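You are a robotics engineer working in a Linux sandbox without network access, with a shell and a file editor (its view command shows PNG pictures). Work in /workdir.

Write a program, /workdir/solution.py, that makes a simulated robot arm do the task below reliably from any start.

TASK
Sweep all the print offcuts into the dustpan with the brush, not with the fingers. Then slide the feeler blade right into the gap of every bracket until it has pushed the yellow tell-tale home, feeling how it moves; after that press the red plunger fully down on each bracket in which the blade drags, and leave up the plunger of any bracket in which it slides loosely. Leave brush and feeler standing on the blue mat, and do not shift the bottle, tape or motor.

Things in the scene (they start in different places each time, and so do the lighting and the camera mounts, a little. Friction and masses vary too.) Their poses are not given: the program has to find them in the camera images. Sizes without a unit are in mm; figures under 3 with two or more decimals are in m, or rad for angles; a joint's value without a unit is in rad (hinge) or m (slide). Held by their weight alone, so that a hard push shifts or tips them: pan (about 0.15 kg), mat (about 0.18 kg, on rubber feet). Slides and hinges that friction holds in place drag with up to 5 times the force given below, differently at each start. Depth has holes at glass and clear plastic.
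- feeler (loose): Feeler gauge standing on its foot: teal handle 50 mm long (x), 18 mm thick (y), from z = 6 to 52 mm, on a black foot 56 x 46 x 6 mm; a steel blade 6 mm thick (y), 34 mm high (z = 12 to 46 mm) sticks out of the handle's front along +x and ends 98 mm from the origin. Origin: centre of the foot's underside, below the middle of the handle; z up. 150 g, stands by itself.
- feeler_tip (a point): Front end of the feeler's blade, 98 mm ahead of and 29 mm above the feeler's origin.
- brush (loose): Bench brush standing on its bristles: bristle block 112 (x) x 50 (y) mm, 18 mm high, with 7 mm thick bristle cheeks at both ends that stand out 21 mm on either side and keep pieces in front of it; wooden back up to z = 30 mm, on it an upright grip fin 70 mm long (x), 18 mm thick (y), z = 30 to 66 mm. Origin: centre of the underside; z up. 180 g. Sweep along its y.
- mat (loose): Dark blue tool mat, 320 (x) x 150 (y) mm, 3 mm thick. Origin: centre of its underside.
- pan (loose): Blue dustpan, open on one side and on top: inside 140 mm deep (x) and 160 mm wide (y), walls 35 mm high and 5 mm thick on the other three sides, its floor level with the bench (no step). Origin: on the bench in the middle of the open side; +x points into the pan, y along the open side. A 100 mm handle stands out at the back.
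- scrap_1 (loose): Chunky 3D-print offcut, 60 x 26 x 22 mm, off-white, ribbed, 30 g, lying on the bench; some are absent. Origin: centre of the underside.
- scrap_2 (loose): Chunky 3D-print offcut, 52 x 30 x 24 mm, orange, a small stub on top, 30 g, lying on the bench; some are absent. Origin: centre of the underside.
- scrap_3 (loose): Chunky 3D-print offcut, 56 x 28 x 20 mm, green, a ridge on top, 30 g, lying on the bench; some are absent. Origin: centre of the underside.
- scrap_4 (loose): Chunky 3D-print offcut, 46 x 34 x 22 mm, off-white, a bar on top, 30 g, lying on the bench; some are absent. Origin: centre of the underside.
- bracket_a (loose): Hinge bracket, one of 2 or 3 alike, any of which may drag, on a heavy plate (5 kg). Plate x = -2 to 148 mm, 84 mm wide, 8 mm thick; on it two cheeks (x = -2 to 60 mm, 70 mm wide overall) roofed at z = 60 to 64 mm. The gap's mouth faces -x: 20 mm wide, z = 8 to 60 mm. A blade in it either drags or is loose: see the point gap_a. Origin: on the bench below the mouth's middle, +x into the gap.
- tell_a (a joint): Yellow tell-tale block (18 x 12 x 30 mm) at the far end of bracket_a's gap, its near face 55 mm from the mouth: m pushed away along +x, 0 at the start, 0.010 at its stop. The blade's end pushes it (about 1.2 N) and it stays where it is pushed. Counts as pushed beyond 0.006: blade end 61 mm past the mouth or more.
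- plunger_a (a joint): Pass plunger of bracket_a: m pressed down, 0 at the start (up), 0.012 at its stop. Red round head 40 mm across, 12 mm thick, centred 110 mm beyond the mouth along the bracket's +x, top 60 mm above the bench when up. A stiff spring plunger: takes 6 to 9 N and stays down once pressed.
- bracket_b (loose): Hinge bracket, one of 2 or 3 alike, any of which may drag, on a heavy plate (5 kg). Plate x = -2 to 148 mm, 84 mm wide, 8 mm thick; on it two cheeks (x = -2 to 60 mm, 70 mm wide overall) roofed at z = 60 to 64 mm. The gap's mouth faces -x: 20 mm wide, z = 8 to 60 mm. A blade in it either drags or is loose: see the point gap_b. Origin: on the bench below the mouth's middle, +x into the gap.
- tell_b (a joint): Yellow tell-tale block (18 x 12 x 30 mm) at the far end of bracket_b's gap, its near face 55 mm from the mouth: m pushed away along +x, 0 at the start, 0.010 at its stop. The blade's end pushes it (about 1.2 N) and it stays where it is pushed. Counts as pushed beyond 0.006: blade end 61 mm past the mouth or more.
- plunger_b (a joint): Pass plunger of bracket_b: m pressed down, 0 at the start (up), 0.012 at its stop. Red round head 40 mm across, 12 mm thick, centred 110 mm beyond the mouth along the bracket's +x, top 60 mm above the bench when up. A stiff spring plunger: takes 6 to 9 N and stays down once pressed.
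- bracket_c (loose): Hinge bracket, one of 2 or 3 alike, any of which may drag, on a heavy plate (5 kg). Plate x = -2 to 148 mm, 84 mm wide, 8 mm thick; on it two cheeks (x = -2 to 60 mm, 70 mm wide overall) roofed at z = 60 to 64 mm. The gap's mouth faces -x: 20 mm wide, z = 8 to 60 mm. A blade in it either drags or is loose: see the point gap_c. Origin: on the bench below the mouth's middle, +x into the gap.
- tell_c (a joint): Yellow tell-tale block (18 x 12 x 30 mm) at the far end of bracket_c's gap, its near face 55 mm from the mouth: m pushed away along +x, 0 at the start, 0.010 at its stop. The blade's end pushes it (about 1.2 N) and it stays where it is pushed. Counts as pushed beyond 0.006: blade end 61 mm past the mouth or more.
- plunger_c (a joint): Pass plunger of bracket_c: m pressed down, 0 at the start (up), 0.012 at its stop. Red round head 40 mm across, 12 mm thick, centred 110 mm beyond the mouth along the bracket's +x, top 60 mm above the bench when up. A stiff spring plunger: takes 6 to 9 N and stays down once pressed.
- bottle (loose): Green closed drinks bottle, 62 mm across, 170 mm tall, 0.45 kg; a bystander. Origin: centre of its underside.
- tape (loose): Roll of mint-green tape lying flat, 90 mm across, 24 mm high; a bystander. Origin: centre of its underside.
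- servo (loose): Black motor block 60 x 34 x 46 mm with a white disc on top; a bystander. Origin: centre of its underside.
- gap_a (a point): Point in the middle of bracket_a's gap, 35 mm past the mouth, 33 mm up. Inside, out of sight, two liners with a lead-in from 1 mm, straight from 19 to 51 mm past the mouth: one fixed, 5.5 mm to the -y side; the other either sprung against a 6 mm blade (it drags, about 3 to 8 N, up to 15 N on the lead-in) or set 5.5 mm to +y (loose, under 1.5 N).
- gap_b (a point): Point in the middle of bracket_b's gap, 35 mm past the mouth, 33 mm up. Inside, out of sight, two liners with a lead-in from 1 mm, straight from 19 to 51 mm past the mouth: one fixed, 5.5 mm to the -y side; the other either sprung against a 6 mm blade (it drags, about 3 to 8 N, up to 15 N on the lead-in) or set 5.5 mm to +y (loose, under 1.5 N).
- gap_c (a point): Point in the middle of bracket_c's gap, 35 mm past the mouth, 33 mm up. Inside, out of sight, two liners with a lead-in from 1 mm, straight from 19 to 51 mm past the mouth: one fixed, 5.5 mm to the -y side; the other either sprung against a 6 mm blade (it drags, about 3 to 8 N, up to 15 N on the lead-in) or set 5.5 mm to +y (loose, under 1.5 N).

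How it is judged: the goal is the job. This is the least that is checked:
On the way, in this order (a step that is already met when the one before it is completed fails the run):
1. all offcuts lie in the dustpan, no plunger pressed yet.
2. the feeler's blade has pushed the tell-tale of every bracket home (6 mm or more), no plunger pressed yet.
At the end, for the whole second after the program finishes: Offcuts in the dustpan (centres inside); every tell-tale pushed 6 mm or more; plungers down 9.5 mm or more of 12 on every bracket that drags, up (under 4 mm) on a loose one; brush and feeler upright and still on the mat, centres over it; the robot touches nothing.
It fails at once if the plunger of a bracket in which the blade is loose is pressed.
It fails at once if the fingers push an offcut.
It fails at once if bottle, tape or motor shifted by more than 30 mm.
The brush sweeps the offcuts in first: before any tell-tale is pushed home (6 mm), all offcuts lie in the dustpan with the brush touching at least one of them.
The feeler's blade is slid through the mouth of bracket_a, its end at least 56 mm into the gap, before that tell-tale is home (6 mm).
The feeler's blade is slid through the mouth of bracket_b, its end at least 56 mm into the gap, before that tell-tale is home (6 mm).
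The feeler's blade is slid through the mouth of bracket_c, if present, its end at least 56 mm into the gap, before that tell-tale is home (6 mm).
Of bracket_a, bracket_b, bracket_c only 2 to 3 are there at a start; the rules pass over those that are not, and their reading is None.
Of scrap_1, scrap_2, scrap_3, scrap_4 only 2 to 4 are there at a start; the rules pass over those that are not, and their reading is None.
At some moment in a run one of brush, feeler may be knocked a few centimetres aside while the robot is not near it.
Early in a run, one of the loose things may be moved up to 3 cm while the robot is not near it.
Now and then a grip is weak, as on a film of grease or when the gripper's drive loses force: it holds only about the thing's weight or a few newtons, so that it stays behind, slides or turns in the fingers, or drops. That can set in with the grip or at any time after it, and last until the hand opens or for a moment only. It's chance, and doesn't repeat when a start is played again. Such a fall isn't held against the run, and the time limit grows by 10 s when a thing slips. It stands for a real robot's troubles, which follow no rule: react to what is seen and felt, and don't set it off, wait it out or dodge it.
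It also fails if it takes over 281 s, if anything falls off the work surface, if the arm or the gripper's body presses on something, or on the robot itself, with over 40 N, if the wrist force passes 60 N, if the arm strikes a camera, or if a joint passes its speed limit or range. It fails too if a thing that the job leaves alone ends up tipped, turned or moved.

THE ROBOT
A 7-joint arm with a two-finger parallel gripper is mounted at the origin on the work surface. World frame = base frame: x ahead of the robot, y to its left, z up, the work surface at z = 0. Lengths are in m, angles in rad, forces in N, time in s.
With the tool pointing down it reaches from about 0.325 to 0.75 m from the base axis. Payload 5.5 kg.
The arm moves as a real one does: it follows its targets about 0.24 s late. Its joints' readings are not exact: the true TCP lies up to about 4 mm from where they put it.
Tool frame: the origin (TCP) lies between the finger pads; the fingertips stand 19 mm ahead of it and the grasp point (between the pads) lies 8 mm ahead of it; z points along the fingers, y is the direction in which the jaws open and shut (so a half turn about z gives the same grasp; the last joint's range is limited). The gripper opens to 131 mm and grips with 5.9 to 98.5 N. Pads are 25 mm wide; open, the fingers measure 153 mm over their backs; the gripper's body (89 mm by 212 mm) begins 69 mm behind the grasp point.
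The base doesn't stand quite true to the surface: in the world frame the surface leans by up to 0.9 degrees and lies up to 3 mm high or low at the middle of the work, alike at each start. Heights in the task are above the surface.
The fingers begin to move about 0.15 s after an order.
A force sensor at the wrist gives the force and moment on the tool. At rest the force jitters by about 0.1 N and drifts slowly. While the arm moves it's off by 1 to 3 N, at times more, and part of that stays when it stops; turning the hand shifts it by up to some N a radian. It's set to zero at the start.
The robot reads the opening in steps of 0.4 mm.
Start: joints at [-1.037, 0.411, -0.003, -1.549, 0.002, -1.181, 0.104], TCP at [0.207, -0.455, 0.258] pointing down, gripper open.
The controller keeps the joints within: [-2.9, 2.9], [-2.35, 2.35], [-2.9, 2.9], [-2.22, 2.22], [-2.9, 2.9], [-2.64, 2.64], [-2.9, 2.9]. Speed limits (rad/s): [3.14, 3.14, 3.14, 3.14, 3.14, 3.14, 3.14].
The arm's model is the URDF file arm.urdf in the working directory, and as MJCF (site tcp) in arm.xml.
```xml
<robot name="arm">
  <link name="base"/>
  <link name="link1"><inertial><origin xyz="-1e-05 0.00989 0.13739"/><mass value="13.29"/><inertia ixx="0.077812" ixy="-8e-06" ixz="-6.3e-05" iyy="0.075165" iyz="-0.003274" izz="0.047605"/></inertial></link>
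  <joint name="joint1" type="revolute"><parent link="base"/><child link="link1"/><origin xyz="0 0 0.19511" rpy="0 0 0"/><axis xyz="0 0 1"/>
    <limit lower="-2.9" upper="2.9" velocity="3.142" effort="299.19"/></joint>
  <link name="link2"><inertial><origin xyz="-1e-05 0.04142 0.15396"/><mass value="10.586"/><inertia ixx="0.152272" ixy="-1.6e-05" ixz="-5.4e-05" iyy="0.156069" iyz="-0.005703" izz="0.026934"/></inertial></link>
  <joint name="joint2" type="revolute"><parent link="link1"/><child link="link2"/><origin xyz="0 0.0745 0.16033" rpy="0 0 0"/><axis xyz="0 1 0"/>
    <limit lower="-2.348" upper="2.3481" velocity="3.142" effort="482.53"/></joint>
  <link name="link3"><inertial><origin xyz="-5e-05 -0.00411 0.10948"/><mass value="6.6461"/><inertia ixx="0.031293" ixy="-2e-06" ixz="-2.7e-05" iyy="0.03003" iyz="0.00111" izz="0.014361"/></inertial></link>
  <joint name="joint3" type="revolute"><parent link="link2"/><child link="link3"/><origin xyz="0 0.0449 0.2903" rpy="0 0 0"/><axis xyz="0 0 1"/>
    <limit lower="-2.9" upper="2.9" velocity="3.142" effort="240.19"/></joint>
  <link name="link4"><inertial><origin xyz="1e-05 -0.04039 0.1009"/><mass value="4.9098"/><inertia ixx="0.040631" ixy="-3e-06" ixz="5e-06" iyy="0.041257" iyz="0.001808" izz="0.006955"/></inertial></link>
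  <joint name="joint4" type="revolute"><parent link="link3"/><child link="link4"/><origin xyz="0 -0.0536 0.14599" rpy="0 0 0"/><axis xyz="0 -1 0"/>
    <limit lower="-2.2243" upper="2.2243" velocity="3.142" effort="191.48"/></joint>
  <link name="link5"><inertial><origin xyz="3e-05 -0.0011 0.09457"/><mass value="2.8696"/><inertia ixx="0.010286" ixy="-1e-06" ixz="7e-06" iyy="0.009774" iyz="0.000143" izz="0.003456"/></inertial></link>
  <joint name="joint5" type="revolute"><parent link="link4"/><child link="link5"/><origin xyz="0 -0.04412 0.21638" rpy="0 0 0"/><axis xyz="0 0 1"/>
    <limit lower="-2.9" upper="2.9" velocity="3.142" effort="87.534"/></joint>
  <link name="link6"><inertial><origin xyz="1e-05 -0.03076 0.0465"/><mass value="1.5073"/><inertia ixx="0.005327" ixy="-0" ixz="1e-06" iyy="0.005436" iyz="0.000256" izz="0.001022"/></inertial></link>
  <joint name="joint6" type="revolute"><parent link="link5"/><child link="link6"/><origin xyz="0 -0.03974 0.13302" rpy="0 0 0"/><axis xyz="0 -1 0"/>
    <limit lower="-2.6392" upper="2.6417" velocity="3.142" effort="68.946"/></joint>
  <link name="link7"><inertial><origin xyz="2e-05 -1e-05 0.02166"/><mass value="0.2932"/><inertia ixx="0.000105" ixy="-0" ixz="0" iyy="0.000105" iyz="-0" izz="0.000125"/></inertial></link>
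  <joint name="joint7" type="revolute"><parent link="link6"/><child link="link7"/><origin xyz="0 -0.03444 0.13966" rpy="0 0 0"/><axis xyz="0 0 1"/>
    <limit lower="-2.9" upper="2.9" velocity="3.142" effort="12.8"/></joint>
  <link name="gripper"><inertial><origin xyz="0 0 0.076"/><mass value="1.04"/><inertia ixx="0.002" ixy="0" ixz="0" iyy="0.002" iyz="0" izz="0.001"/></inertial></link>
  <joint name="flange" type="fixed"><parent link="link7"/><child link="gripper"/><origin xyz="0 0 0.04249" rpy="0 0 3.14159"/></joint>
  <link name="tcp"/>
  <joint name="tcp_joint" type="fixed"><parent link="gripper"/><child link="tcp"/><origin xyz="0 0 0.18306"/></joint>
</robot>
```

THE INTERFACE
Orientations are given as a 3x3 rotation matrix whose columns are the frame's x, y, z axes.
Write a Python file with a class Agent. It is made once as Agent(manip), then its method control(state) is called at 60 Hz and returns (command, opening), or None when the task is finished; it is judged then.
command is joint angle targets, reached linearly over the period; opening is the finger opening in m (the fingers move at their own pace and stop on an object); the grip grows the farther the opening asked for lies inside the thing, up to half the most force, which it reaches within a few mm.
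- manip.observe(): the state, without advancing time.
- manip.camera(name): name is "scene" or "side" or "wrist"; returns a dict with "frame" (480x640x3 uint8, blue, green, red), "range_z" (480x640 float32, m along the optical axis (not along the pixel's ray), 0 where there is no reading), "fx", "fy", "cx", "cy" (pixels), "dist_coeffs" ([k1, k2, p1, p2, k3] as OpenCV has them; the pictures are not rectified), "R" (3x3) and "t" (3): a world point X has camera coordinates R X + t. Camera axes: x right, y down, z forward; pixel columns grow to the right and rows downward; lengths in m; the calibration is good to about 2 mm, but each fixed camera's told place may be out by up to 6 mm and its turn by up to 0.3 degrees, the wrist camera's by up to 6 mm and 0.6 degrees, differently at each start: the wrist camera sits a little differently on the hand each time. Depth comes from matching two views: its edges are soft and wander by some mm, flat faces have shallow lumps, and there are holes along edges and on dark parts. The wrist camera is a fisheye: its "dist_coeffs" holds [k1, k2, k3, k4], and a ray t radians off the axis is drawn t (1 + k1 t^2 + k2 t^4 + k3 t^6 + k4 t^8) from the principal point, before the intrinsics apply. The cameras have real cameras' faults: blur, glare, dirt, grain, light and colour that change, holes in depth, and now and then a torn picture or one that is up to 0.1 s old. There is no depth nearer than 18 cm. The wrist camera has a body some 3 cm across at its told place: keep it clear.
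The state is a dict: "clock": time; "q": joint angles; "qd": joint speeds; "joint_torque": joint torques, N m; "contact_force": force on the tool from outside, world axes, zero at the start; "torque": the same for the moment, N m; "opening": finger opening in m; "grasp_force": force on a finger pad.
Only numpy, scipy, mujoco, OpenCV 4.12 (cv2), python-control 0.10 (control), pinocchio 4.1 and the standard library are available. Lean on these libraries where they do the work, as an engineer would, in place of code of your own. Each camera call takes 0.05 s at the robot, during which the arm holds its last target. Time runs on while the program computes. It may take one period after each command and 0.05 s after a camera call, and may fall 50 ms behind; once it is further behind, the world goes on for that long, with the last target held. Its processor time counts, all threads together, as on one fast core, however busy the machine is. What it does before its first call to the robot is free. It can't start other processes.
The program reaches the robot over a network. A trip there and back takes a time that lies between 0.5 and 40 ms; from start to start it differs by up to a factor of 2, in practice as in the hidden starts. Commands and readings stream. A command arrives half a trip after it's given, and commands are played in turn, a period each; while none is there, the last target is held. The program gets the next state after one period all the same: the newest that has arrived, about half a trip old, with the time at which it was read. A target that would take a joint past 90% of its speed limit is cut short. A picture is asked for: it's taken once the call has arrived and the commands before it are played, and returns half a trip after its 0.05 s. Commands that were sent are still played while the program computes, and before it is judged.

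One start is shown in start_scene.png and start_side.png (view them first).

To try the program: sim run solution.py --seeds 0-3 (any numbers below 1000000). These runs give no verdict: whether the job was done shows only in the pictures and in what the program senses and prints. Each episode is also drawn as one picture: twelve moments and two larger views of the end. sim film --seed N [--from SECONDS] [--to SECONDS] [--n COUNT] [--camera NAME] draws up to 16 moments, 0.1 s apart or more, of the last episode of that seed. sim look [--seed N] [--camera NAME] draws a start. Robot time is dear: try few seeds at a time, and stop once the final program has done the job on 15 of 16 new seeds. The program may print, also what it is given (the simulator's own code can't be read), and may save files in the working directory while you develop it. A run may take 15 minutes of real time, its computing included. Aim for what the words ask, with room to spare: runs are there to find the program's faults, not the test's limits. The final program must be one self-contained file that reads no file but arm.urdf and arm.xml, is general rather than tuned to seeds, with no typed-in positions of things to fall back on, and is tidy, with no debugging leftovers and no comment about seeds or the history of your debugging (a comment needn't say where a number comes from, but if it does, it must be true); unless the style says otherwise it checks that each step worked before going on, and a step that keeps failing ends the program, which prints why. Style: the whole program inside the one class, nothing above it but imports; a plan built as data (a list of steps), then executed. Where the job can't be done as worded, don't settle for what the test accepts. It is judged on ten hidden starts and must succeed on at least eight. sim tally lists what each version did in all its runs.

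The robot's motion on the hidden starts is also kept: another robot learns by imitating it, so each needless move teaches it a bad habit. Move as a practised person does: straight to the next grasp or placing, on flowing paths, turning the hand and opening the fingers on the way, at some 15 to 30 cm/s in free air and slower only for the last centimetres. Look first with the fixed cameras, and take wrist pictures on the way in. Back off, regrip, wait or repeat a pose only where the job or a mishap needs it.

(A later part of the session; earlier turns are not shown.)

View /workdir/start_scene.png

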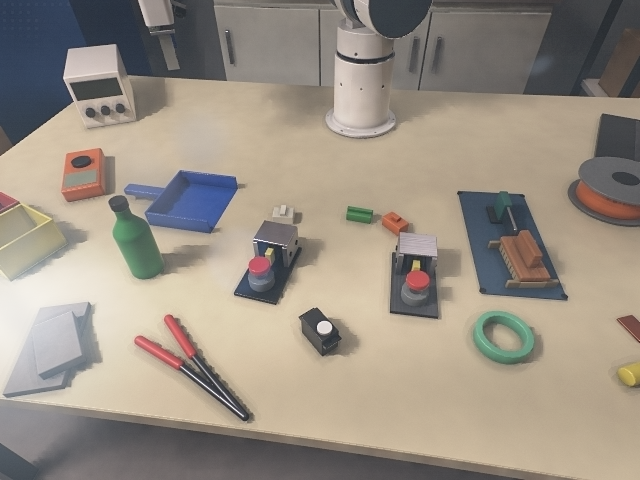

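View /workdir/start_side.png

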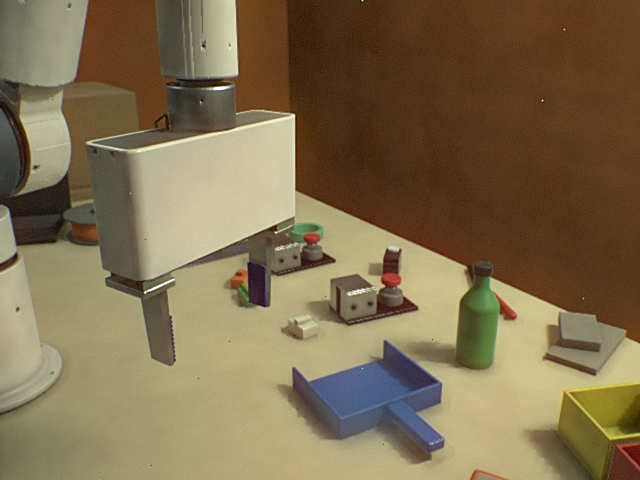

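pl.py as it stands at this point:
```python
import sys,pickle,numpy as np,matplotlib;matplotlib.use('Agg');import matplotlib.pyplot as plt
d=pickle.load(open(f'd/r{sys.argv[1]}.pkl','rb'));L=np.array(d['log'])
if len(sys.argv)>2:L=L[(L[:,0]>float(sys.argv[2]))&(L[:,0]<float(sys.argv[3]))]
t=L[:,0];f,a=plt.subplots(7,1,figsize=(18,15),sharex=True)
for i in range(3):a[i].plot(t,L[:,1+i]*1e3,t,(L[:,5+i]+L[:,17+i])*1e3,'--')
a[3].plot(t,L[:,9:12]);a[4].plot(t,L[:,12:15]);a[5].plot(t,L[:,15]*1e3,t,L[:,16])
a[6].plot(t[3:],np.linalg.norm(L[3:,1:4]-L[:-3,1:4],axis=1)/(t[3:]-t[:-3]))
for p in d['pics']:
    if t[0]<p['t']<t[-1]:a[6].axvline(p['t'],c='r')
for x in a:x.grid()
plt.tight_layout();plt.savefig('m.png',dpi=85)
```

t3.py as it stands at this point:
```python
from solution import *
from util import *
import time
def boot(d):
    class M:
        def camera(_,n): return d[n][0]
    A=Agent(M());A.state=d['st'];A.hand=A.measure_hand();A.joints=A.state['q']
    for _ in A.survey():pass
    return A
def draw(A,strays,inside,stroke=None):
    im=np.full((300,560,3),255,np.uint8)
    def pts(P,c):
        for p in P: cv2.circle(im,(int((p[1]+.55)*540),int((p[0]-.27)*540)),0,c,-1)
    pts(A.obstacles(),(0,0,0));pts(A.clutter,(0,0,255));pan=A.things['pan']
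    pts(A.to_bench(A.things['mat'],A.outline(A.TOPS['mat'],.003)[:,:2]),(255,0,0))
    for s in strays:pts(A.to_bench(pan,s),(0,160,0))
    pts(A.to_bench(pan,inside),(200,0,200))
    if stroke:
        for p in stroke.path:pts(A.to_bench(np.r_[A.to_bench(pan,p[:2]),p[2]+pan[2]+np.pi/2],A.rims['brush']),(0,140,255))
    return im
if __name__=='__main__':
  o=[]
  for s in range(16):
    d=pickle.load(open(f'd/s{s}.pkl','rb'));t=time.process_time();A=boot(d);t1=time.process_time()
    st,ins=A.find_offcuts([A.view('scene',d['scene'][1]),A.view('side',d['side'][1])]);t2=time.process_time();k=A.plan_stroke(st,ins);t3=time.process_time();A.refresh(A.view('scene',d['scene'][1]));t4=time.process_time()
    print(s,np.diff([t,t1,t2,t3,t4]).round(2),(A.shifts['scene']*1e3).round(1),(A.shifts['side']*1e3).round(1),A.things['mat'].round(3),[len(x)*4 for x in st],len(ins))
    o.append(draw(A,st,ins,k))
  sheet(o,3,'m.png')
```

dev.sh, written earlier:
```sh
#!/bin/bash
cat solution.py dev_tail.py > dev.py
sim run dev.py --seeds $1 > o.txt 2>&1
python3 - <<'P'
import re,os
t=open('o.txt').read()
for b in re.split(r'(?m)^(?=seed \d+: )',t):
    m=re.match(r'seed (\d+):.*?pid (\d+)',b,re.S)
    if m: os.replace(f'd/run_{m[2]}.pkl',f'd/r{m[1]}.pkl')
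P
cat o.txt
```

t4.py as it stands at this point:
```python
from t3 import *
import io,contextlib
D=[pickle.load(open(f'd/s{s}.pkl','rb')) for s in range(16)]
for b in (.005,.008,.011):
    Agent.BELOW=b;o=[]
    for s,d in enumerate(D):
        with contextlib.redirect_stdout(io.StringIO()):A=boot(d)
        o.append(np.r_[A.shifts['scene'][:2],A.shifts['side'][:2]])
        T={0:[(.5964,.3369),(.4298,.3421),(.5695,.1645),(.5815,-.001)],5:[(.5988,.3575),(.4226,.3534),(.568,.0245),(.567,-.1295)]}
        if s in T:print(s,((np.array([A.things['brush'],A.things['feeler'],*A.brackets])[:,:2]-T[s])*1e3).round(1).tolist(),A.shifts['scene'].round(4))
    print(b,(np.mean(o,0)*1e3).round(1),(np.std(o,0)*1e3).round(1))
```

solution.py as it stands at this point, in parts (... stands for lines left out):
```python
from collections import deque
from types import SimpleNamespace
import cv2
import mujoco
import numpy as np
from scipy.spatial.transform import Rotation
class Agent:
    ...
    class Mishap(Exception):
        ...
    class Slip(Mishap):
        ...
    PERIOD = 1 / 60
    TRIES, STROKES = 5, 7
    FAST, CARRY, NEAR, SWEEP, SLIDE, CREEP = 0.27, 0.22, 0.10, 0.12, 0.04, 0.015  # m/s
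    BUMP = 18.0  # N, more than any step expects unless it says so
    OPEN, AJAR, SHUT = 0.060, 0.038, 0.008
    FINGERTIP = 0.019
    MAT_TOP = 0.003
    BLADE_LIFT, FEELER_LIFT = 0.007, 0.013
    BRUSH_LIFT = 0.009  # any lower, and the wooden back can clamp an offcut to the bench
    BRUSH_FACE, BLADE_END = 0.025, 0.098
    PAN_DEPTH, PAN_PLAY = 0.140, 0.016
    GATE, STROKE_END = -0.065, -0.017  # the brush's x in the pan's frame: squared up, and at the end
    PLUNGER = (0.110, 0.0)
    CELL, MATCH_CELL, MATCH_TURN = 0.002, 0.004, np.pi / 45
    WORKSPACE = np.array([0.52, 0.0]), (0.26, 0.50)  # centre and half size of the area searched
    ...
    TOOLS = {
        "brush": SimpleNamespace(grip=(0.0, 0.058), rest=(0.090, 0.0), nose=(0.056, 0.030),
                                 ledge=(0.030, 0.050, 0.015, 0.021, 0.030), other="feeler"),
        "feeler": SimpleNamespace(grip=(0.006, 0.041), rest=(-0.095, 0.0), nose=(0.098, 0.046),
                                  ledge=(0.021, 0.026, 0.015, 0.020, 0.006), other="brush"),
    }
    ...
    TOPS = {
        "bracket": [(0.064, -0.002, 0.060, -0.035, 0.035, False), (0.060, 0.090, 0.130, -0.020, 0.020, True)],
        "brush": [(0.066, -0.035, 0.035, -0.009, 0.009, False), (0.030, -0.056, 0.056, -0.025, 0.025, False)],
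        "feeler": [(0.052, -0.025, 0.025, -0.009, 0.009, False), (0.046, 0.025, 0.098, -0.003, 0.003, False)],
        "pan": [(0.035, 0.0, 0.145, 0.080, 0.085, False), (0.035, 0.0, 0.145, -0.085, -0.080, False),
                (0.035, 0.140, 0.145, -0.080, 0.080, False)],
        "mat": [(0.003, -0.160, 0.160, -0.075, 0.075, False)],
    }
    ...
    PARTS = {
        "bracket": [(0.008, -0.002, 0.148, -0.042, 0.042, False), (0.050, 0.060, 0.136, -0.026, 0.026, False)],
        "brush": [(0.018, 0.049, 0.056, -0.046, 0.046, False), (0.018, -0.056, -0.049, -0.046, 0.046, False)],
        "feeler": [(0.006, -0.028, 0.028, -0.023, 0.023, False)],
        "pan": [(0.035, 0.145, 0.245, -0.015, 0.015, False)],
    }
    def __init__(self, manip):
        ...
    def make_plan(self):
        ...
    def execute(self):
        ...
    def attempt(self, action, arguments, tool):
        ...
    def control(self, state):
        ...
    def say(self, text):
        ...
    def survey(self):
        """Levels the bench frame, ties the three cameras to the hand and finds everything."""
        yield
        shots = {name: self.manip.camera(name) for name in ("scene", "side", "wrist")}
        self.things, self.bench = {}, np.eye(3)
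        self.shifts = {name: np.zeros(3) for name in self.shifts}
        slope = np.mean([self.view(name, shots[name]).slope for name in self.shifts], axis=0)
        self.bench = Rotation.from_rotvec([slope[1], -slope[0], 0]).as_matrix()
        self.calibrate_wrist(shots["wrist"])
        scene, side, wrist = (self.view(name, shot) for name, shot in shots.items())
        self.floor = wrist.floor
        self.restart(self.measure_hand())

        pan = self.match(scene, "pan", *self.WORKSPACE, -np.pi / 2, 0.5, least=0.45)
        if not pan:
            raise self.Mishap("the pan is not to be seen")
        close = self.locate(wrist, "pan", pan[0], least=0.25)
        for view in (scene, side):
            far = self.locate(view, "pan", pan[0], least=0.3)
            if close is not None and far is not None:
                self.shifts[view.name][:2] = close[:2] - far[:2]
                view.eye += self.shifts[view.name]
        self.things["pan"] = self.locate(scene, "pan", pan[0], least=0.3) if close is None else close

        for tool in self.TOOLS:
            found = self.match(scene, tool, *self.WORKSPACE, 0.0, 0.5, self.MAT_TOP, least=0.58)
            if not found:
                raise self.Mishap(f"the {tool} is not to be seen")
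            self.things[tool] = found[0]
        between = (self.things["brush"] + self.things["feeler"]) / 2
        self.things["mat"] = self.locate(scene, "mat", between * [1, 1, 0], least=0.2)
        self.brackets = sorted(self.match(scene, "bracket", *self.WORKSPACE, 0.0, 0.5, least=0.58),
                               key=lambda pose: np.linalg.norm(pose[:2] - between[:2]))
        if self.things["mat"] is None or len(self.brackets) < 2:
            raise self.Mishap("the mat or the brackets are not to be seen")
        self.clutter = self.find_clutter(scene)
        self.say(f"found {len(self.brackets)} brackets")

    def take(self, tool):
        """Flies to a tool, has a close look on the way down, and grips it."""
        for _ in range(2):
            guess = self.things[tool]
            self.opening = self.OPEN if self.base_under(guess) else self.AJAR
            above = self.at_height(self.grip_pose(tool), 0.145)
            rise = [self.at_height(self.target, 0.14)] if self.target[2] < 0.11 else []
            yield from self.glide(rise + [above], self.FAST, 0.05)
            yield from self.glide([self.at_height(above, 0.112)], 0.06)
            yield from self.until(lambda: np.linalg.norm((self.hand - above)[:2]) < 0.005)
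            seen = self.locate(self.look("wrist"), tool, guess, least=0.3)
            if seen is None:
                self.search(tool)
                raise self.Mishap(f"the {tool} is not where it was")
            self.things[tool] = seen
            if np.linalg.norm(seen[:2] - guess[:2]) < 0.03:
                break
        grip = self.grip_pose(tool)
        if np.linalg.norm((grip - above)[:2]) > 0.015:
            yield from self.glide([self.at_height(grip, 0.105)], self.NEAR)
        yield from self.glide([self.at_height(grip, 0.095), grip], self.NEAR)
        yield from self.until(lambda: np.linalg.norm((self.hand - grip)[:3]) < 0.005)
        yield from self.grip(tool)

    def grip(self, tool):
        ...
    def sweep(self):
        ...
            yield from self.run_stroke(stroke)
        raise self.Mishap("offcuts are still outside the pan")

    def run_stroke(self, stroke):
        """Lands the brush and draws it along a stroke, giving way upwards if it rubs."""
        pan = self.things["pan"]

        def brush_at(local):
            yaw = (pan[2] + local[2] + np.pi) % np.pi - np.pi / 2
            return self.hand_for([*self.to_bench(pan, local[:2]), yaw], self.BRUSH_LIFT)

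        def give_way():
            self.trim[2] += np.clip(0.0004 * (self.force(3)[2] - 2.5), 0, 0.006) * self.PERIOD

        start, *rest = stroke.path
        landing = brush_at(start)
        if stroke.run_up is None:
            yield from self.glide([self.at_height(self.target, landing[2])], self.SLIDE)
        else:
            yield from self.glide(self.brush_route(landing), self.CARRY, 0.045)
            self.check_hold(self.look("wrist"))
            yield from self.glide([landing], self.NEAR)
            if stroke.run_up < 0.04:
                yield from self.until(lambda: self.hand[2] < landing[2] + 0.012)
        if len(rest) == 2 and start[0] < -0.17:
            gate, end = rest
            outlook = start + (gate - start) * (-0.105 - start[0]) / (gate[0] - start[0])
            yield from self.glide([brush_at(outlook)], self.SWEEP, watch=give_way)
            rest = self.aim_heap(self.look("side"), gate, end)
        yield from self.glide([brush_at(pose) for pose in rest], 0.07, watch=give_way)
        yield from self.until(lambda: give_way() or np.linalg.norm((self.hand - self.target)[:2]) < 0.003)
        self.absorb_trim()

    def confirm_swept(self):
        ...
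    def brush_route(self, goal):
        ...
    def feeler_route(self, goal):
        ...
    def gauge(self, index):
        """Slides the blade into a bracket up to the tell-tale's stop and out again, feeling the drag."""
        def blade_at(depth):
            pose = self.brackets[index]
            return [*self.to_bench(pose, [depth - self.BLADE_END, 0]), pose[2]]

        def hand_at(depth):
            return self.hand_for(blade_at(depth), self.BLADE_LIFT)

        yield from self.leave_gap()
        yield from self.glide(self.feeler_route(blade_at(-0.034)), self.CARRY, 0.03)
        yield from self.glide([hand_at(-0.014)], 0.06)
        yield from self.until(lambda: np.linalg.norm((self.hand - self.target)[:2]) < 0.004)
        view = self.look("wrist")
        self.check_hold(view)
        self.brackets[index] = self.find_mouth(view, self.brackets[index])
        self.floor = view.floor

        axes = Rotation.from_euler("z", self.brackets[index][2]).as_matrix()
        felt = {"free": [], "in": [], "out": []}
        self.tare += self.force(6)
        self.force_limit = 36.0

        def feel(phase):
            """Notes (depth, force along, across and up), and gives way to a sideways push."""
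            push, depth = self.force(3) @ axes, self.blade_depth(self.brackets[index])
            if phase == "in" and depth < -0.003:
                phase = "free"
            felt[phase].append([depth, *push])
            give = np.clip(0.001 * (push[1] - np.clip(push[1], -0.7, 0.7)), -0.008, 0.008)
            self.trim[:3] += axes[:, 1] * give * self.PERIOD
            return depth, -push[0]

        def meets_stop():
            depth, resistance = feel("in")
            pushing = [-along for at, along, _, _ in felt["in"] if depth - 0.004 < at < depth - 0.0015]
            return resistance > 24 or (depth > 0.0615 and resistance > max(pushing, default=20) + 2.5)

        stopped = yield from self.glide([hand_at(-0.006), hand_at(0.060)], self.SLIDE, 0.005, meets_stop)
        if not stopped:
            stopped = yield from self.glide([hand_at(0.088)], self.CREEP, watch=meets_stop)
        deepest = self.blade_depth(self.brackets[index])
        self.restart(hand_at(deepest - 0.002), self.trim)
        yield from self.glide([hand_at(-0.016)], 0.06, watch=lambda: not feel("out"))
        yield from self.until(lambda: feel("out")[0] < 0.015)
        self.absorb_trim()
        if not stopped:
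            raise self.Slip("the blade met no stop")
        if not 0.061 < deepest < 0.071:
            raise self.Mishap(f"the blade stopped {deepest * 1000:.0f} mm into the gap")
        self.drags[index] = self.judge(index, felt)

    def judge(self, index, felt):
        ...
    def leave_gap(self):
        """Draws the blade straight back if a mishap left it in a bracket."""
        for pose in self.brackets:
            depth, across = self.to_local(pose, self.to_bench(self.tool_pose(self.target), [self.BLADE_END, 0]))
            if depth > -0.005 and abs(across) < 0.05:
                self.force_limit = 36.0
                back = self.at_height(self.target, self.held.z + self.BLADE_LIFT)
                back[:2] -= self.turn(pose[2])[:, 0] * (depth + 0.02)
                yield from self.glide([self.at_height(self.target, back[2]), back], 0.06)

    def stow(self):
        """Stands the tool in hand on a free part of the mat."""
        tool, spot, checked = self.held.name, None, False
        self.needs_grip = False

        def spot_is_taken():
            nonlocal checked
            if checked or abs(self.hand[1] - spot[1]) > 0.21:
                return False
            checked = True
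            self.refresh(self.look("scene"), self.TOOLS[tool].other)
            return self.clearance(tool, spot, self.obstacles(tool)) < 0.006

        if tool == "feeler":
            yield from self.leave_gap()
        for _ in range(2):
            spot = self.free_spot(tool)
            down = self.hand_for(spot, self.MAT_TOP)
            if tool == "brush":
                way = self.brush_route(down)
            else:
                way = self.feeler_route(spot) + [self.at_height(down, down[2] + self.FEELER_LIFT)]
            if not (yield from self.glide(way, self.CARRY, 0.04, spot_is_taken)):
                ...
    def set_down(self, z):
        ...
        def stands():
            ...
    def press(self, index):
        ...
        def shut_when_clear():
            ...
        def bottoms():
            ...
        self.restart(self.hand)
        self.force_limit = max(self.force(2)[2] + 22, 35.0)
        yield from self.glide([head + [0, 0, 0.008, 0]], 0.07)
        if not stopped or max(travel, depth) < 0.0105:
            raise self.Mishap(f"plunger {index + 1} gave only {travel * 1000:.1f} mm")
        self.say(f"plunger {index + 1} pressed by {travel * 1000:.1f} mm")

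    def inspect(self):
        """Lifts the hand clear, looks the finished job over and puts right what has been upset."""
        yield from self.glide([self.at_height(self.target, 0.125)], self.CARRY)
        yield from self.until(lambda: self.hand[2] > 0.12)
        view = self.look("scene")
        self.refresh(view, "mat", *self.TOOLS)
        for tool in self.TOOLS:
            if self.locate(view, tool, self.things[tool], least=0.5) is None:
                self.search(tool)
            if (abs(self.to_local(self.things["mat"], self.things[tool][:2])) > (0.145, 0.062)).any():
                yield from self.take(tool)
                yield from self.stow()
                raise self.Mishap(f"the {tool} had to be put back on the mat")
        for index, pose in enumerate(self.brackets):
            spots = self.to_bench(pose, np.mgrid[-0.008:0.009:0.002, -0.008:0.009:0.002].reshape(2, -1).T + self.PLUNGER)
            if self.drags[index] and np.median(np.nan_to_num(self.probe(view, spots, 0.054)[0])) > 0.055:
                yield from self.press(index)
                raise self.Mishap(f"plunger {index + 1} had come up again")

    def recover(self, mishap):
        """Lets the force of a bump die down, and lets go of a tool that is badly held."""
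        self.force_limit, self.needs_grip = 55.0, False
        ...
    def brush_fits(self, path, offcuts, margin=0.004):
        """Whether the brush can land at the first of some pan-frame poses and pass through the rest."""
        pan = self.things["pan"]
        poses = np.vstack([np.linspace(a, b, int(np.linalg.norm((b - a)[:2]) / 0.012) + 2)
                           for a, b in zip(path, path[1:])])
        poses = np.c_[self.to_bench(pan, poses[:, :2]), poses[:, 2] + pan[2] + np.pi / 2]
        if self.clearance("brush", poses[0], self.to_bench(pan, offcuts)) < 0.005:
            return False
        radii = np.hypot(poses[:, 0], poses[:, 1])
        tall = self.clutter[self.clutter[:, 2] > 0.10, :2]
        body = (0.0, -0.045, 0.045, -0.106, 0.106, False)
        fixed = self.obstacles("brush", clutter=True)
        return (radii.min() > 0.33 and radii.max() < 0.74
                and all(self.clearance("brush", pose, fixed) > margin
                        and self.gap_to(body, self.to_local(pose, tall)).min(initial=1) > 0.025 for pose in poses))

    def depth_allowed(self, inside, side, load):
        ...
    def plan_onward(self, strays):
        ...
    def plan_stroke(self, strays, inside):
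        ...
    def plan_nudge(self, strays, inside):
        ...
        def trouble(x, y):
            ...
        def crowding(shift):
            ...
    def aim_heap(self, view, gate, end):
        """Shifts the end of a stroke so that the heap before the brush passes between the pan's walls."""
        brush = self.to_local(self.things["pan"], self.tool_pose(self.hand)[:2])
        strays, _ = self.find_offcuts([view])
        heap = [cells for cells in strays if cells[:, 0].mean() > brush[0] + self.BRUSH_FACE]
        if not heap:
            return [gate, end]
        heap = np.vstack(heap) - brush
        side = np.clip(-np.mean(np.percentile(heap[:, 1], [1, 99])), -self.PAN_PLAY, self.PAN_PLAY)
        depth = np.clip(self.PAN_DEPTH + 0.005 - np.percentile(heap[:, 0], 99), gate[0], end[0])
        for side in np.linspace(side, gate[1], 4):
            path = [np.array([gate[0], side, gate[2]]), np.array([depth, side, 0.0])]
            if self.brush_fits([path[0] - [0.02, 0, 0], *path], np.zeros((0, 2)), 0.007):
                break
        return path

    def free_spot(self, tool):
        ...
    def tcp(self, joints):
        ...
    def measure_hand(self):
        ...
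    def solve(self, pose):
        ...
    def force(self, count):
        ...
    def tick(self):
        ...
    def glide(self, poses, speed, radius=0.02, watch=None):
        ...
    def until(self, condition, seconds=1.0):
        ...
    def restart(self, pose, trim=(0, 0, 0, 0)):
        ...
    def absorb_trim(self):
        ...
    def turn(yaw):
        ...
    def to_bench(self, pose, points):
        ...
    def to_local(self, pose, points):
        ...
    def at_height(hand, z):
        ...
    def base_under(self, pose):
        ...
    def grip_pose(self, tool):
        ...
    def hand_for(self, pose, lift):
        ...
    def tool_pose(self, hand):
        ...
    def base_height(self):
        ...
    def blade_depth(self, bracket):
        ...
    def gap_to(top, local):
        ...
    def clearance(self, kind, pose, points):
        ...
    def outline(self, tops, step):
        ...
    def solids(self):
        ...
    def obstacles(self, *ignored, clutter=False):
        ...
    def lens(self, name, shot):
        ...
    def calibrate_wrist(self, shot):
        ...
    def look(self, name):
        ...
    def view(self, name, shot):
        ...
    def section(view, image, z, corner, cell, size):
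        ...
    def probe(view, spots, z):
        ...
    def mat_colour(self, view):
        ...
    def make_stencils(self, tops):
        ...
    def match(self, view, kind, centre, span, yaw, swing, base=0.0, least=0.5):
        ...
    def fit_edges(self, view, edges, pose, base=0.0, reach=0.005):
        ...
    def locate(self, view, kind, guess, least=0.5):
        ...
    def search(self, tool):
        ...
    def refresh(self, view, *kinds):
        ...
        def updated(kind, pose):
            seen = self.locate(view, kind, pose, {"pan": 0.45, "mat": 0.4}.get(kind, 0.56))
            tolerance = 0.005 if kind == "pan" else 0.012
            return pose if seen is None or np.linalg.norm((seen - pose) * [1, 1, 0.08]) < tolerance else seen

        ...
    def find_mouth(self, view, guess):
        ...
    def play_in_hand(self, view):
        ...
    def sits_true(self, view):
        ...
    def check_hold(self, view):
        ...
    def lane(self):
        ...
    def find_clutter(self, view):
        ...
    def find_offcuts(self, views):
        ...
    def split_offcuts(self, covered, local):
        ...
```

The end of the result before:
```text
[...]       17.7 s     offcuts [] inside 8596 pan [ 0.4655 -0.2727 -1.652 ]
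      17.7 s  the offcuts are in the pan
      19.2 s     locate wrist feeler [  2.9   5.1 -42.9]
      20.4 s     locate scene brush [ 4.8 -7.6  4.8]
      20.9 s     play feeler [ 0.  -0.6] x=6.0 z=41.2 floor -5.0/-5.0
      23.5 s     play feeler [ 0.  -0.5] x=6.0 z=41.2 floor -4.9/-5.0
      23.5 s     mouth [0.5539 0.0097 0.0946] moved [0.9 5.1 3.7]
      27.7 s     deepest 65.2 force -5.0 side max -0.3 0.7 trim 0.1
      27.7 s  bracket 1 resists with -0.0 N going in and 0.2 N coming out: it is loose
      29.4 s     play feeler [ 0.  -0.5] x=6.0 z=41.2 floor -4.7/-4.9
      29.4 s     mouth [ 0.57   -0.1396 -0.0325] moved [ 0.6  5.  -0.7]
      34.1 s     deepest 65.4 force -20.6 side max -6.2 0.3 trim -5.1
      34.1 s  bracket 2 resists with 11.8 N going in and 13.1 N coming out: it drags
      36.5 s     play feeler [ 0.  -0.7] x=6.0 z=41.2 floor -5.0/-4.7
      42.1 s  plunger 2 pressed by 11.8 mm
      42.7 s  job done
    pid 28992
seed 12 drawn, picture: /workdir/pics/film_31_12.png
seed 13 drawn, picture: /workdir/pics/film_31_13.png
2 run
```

```bash
cd /workdir; python3 pl.py 13 0 22
```

View /workdir/m.png

View /workdir/pics/film_31_12.png

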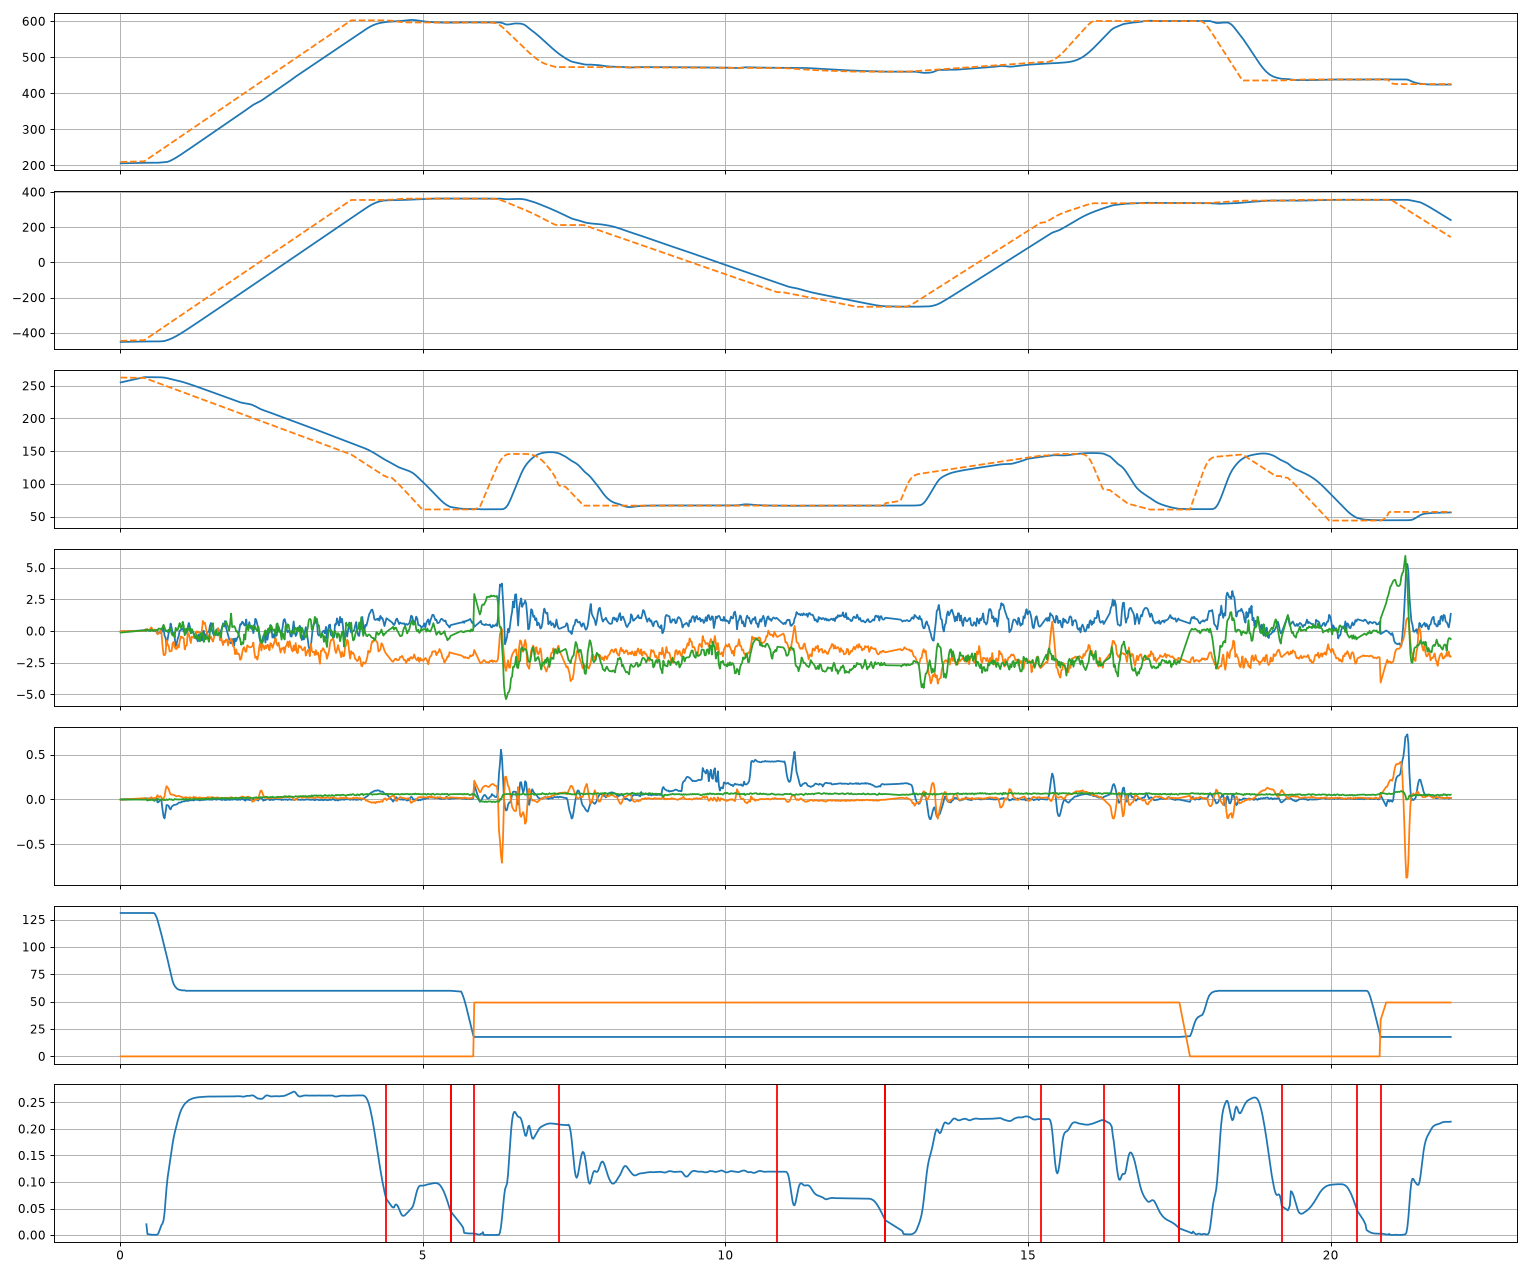

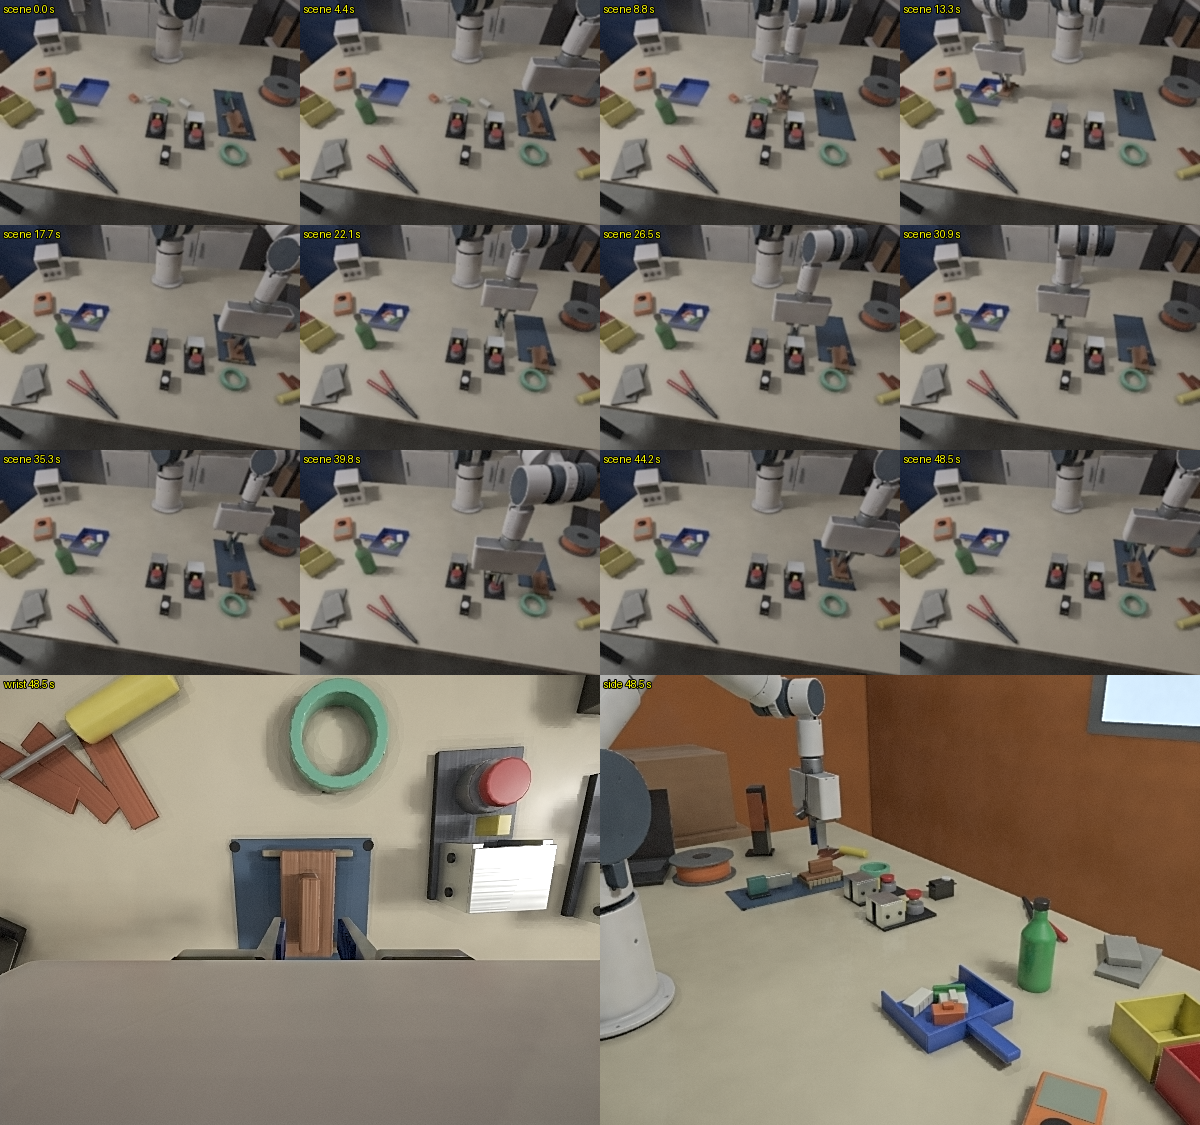

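```bash
cd /workdir; python3 - <<'E'
exec(open('ed.py').read())
block("    def take(self","        grip = self.grip_pose(tool)\n        if np",'''    def sight(self, tool):
        """Flies to just above a tool and has a close look at it on the way down."""
        for _ in range(2):
            guess = self.things[tool]
            self.opening = self.OPEN if self.base_under(guess) else self.AJAR
            above = self.at_height(self.grip_pose(tool), 0.14)
            rise = [self.at_height(self.target, 0.135)] if self.target[2] < 0.11 else []
            yield from self.glide(rise + [above], self.FAST, 0.05)
            yield from self.glide([self.at_height(above, 0.112)], 0.06)
            yield from self.until(lambda: np.linalg.norm((self.hand - above)[:2]) < 0.005)
            seen = self.locate(self.look("wrist"), tool, guess, least=0.3)
            if seen is None:
                self.search(tool)
                raise self.Mishap(f"the {tool} is not where it was")
            self.things[tool] = seen
            if np.linalg.norm(seen[:2] - guess[:2]) < 0.03:
                return

    def take(self, tool):
        yield from self.sight(tool)
''')
rep("np.linalg.norm((grip - above)[:2]) > 0.015","np.linalg.norm((grip - self.target)[:2]) > 0.012")
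block("    def inspect(self)","        for index, pose in enumerate(self.brackets):\n            spots",'''    def inspect(self):
        """Lifts the hand clear, looks the finished job over and puts right what has been upset."""
        yield from self.glide([self.at_height(self.target, 0.125)], self.CARRY)
        yield from self.until(lambda: self.hand[2] > 0.12)
        view, *others = (self.look(name) for name in ("scene", "wrist", "side"))
        for tool in self.TOOLS:
            poses = (self.locate(each, tool, self.things[tool], least=0.54) for each in (view, *others))
            seen = next((pose for pose in poses if pose is not None), None)
            if seen is None:
                yield from self.sight(tool)
            else:
                self.things[tool] = seen
            if (abs(self.to_local(self.things["mat"], self.things[tool][:2])) > (0.145, 0.062)).any():
                yield from self.take(tool)
                yield from self.stow()
                raise self.Mishap(f"the {tool} had to be put back on the mat")
''')
rep('''            if self.drags[index] and np.median(np.nan_to_num(self.probe(view, spots, 0.054)[0])) > 0.055:''','''            if self.drags[index] and 0.056 < np.median(np.nan_to_num(self.probe(view, spots, 0.054)[0])) < 0.066:''')
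rep('''            self.refresh(self.look("scene"), self.TOOLS[tool].other)
            return self.clearance(tool, spot, self.obstacles(tool)) < 0.006
''','''            self.refresh(self.look("scene"), "mat", self.TOOLS[tool].other)
            return np.linalg.norm(self.free_spot(tool) - spot) > 0.005
''')
rep("def spot_is_taken","def spot_has_changed");rep("0.04, spot_is_taken","0.04, spot_has_changed")
rep('''        pan = self.things["pan"]

        def brush_at(local):
''','''        def brush_at(local):
            pan = self.things["pan"]
''')
rep('''        brush = self.to_local(self.things["pan"], self.tool_pose''','''        self.refresh(view, "pan")
        brush = self.to_local(self.things["pan"], self.tool_pose''')
rep('tolerance = 0.005 if kind == "pan" else 0.012','tolerance = 0.006 if (kind, view.name) == ("pan", "scene") else 0.013')
rep("return resistance > 24 or","return resistance > (24 if depth < 0.05 else 32) or")
rep("self.force_limit = 36.0","self.force_limit = 40.0",0)
rep('''        self.things["pan"] = self.locate(scene, "pan", pan[0], least=0.3) if close is None else close''','''        self.things["pan"] = pan[0] if close is None else close''')
save()
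E
cat > t7.py <<'E'
from t3 import *
import io,contextlib
def score(f):
    lo,hi=0,1
    for _ in range(7):
        m=(lo+hi)/2
        if f(m):lo=m
        else:hi=m
    return round(lo,2)
for s in range(16):
    d=pickle.load(open(f'd/s{s}.pkl','rb'))
    with contextlib.redirect_stdout(io.StringIO()):A=boot(d)
    v=A.view('scene',d['scene'][1]);w=A.view('wrist',d['wrist'][1]);sd=A.view('side',d['side'][1])
    print(s,*[(k,[score(lambda m:len(A.match(v,k,*A.WORKSPACE,y,.5,b,m))>=n) for n in ns]) for k,y,b,ns in[('bracket',0,0,(2,3)),('brush',0,.003,(1,2)),('feeler',0,.003,(1,2)),('pan',-1.57,0,(1,2))]],
      [score(lambda m:A.locate(u,k,A.things[k],m) is not None) for u,k in((v,'mat'),(w,'pan'),(sd,'pan'))])
E
OMP_NUM_THREADS=1 python3 t7.py; ./dev.sh 3-4
```

```text
0 ('bracket', [0.8, 0.33]) ('brush', [0.82, 0.43]) ('feeler', [0.89, 0.5]) ('pan', [0.77, 0.27]) [0.7, 0.45, 0.77]
1 ('bracket', [0.83, 0.7]) ('brush', [0.8, 0.39]) ('feeler', [0.91, 0.52]) ('pan', [0.7, 0.3]) [0.57, 0.52, 0.77]
2 ('bracket', [0.85, 0.82]) ('brush', [0.83, 0.44]) ('feeler', [0.81, 0.5]) ('pan', [0.78, 0.29]) [0.7, 0.53, 0.77]
3 ('bracket', [0.84, 0.83]) ('brush', [0.84, 0.41]) ('feeler', [0.88, 0.51]) ('pan', [0.75, 0.25]) [0.66, 0.52, 0.73]
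4 ('bracket', [0.8, 0.79]) ('brush', [0.85, 0.39]) ('feeler', [0.89, 0.49]) ('pan', [0.62, 0.25]) [0.72, 0.52, 0.8]
5 ('bracket', [0.77, 0.34]) ('brush', [0.8, 0.39]) ('feeler', [0.86, 0.52]) ('pan', [0.67, 0.25]) [0.66, 0.5, 0.78]
6 ('bracket', [0.83, 0.82]) ('brush', [0.82, 0.4]) ('feeler', [0.8, 0.51]) ('pan', [0.65, 0.26]) [0.68, 0.51, 0.82]
7 ('bracket', [0.87, 0.84]) ('brush', [0.82, 0.41]) ('feeler', [0.9, 0.5]) ('pan', [0.68, 0.27]) [0.69, 0.53, 0.8]
8 ('bracket', [0.78, 0.78]) ('brush', [0.82, 0.39]) ('feeler', [0.95, 0.5]) ('pan', [0.71, 0.27]) [0.68, 0.52, 0.79]
9 ('bracket', [0.83, 0.82]) ('brush', [0.81, 0.4]) ('feeler', [0.83, 0.51]) ('pan', [0.65, 0.26]) [0.65, 0.44, 0.82]
10 ('bracket', [0.82, 0.8]) ('brush', [0.84, 0.41]) ('feeler', [0.85, 0.5]) ('pan', [0.65, 0.27]) [0.67, 0.49, 0.8]
11 ('bracket', [0.8, 0.8]) ('brush', [0.8, 0.45]) ('feeler', [0.88, 0.51]) ('pan', [0.8, 0.3]) [0.68, 0.52, 0.77]
12 ('bracket', [0.86, 0.34]) ('brush', [0.8, 0.41]) ('feeler', [0.89, 0.55]) ('pan', [0.73, 0.27]) [0.67, 0.49, 0.78]
13 ('bracket', [0.85, 0.36]) ('brush', [0.83, 0.43]) ('feeler', [0.81, 0.47]) ('pan', [0.78, 0.31]) [0.72, 0.49, 0.83]
14 ('bracket', [0.84, 0.83]) ('brush', [0.79, 0.38]) ('feeler', [0.81, 0.52]) ('pan', [0.76, 0.26]) [0.66, 0.46, 0.84]
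15 ('bracket', [0.87, 0.33]) ('brush', [0.77, 0.41]) ('feeler', [0.89, 0.51]) ('pan', [0.76, 0.23]) [0.69, 0.44, 0.84]
seed 3: ran (54.92 s, 0.39 s of it while the program computed)
  peaks (forces smoothed over 0.04 s; joint_speed as a share of its limit): {'wrist_N': 26.18, 'joint_speed': 0.27}
  printed:
       0.0 s  found 3 brackets
       4.2 s     locate wrist brush [1.1 4.4 5.4]
       5.3 s     locate side feeler None
       5.7 s     play brush [ 0.5 -0.4] x=0.0 z=56.8 floor -5.5/-5.5
       5.7 s     offcuts [(2004, [-235.0, -16.0]), (1972, [-313.0, -4.0]), (1720, [-402.0, -28.0])] inside 0 pan [ 0.4649 -0.2873 -1.6198]
       5.7 s     stroke [[-0.505, -0.022, 0.05], [-0.065, 0.0, 0.012], [-0.017, 0.0, 0.0]]
       6.9 s     play brush [-0.5 -0.6] x=-0.5 z=56.8 floor -5.4/-5.5
       8.1 s  sweep: the grip on the brush went weak
       9.4 s     locate wrist brush [ -1.1   0.3 -35.9]
      10.5 s     locate side feeler None
      10.9 s     play brush [ 1.  -4.5] x=0.0 z=59.1 floor -5.8/-5.8
      10.9 s     offcuts [(1956, [-237.0, -14.0]), (4600, [-337.0, -13.0])] inside 0 pan [ 0.4649 -0.2873 -1.6198]
      10.9 s     stroke [[-0.423, -0.017, 0.005], [-0.065, -0.016, 0.001], [-0.017, -0.016, 0.0]]
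      13.7 s     offcuts [(4924, [-75.0, -12.0])] inside 0 pan [ 0.4649 -0.2873 -1.6198]
      13.7 s     aim [-0.065 -0.016  0.001] [-0.017 -0.016  0.   ] -> [-0.017 -0.009  0.   ]
      15.4 s     offcuts [] inside 5196 pan [ 0.4649 -0.2873 -1.6198]
      19.1 s     play brush [1.  0.2] x=-1.0 z=54.6 floor -5.4/-5.8
      20.5 s     offcuts [] inside 6556 pan [ 0.4649 -0.2873 -1.6198]
      20.5 s  the offcuts are in the pan
      22.1 s     locate wrist feeler [ 4.1  5.6 19.5]
      23.7 s     play feeler [-2.  -0.2] x=6.0 z=40.7 floor -5.2/-5.2
      26.3 s     play feeler [ 0.  -0.3] x=8.0 z=40.7 floor -5.8/-5.2
      26.3 s     mouth [0.5753 0.1408 0.0109] moved [ 3.1  3.9 10.7]
      30.9 s     deepest 65.1 force -18.5 side max -5.3 0.3 trim -2.1
      30.9 s  bracket 1 resists with 13.2 N going in and 11.9 N coming out: it drags
      32.3 s     play feeler [ 0.  -0.2] x=8.0 z=40.7 floor -6.2/-5.8
      32.3 s     mouth [ 0.5655  0.0139 -0.0551] moved [ 2.7  2.2 31.9]
      37.0 s     deepest 65.2 force -19.7 side max -5.4 1.0 trim -1.4
      37.0 s  bracket 2 resists with 11.9 N going in and 11.5 N coming out: it drags
      38.6 s     play feeler [ 0.  -0.4] x=8.0 z=40.7 floor -6.6/-6.2
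      38.6 s     mouth [ 0.5614 -0.125   0.1385] moved [4.9 4.1 8.9]
      42.9 s     deepest 64.9 force -5.5 side max -0.2 0.5 trim 0.0
      42.9 s  bracket 3 resists with 0.1 N going in and 0.1 N coming out: it is loose
      45.3 s     play feeler [-0.5 -0.4] x=8.0 z=40.7 floor -5.4/-6.6
      50.0 s  plunger 1 pressed by 11.9 mm
      52.5 s  plunger 2 pressed by 11.8 mm
      53.2 s     locate scene feeler [ -9.9  41.5 297. ]
      53.2 s  job done
    pid 534
seed 4: ran (51.33 s, 0.34 s of it while the program computed)
  peaks (forces smoothed over 0.04 s; joint_speed as a share of its limit): {'wrist_N': 27.05, 'joint_speed': 0.29}
  printed:
       0.0 s  found 3 brackets
       4.4 s     locate wrist brush [-2.9  1.8  5.3]
       5.4 s     locate scene pan [ -5.7  15.  -29.5]
       5.4 s     locate side feeler None
       5.9 s     play brush [ 1.  -0.3] x=0.0 z=57.2 floor -3.5/-3.5
       5.9 s     offcuts [(1888, [-129.0, -13.0]), (2124, [-218.0, -24.0]), (1852, [-302.0, -3.0])] inside 0 pan [ 0.4684 -0.2713 -1.6347]
       5.9 s     stroke [[-0.403, -0.016, 0.025], [-0.065, -0.008, 0.006], [-0.017, -0.008, 0.0]]
       7.5 s     play brush [ 0.5 -0.5] x=-1.0 z=57.2 floor -3.7/-3.5
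      10.4 s     offcuts [(5068, [-81.0, -7.0])] inside 0 pan [ 0.4684 -0.2713 -1.6347]
      10.4 s     aim [-0.065 -0.008  0.006] [-0.017 -0.008  0.   ] -> [-0.017 -0.002  0.   ]
      12.2 s     offcuts [] inside 4736 pan [ 0.4684 -0.2713 -1.6347]
      15.8 s     play brush [ 1.5 -0.2] x=-1.0 z=57.2 floor -3.5/-3.5
      17.3 s     offcuts [] inside 5992 pan [ 0.4684 -0.2713 -1.6347]
      17.3 s  the offcuts are in the pan
      18.8 s     locate wrist feeler [ 4.1  0.8 12.8]
      20.5 s     play feeler [-2.  -0.2] x=6.0 z=41.6 floor -4.1/-4.1
      22.7 s     play feeler [ 0.  -0.5] x=8.0 z=41.6 floor -4.0/-4.1
      22.7 s     mouth [ 0.5799  0.1542 -0.0355] moved [ 2.   2.6 -0.5]
      27.3 s     deepest 64.7 force -19.4 side max -5.9 0.3 trim -2.8
      27.3 s  bracket 1 resists with 12.8 N going in and 11.2 N coming out: it drags
      28.8 s     play feeler [ 0.  -0.4] x=8.0 z=41.6 floor -4.0/-4.0
      28.8 s     mouth [0.5656 0.0205 0.0062] moved [ 2.1  4.  -1.8]
      33.5 s     deepest 64.5 force -18.8 side max -9.1 2.2 trim -3.3
      33.5 s  bracket 2 resists with 11.2 N going in and 13.2 N coming out: it drags
      35.1 s     play feeler [ 1.  -0.5] x=8.0 z=41.6 floor -3.9/-4.0
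      35.1 s     mouth [ 0.5851 -0.1158  0.039 ] moved [2.7 2.1 5.4]
      39.3 s     deepest 64.5 force -7.3 side max -0.5 0.4 trim -0.1
      39.3 s  bracket 3 resists with -0.1 N going in and -0.1 N coming out: it is loose
      41.7 s     play feeler [ 0.  -0.5] x=8.0 z=41.6 floor -4.0/-3.9
      46.4 s  plunger 1 pressed by 11.9 mm
      48.9 s  plunger 2 pressed by 11.8 mm
      49.6 s  job done
    pid 536
seed 3 drawn, picture: /workdir/pics/film_33_3.png
seed 4 drawn, picture: /workdir/pics/film_33_4.png
2 run
```

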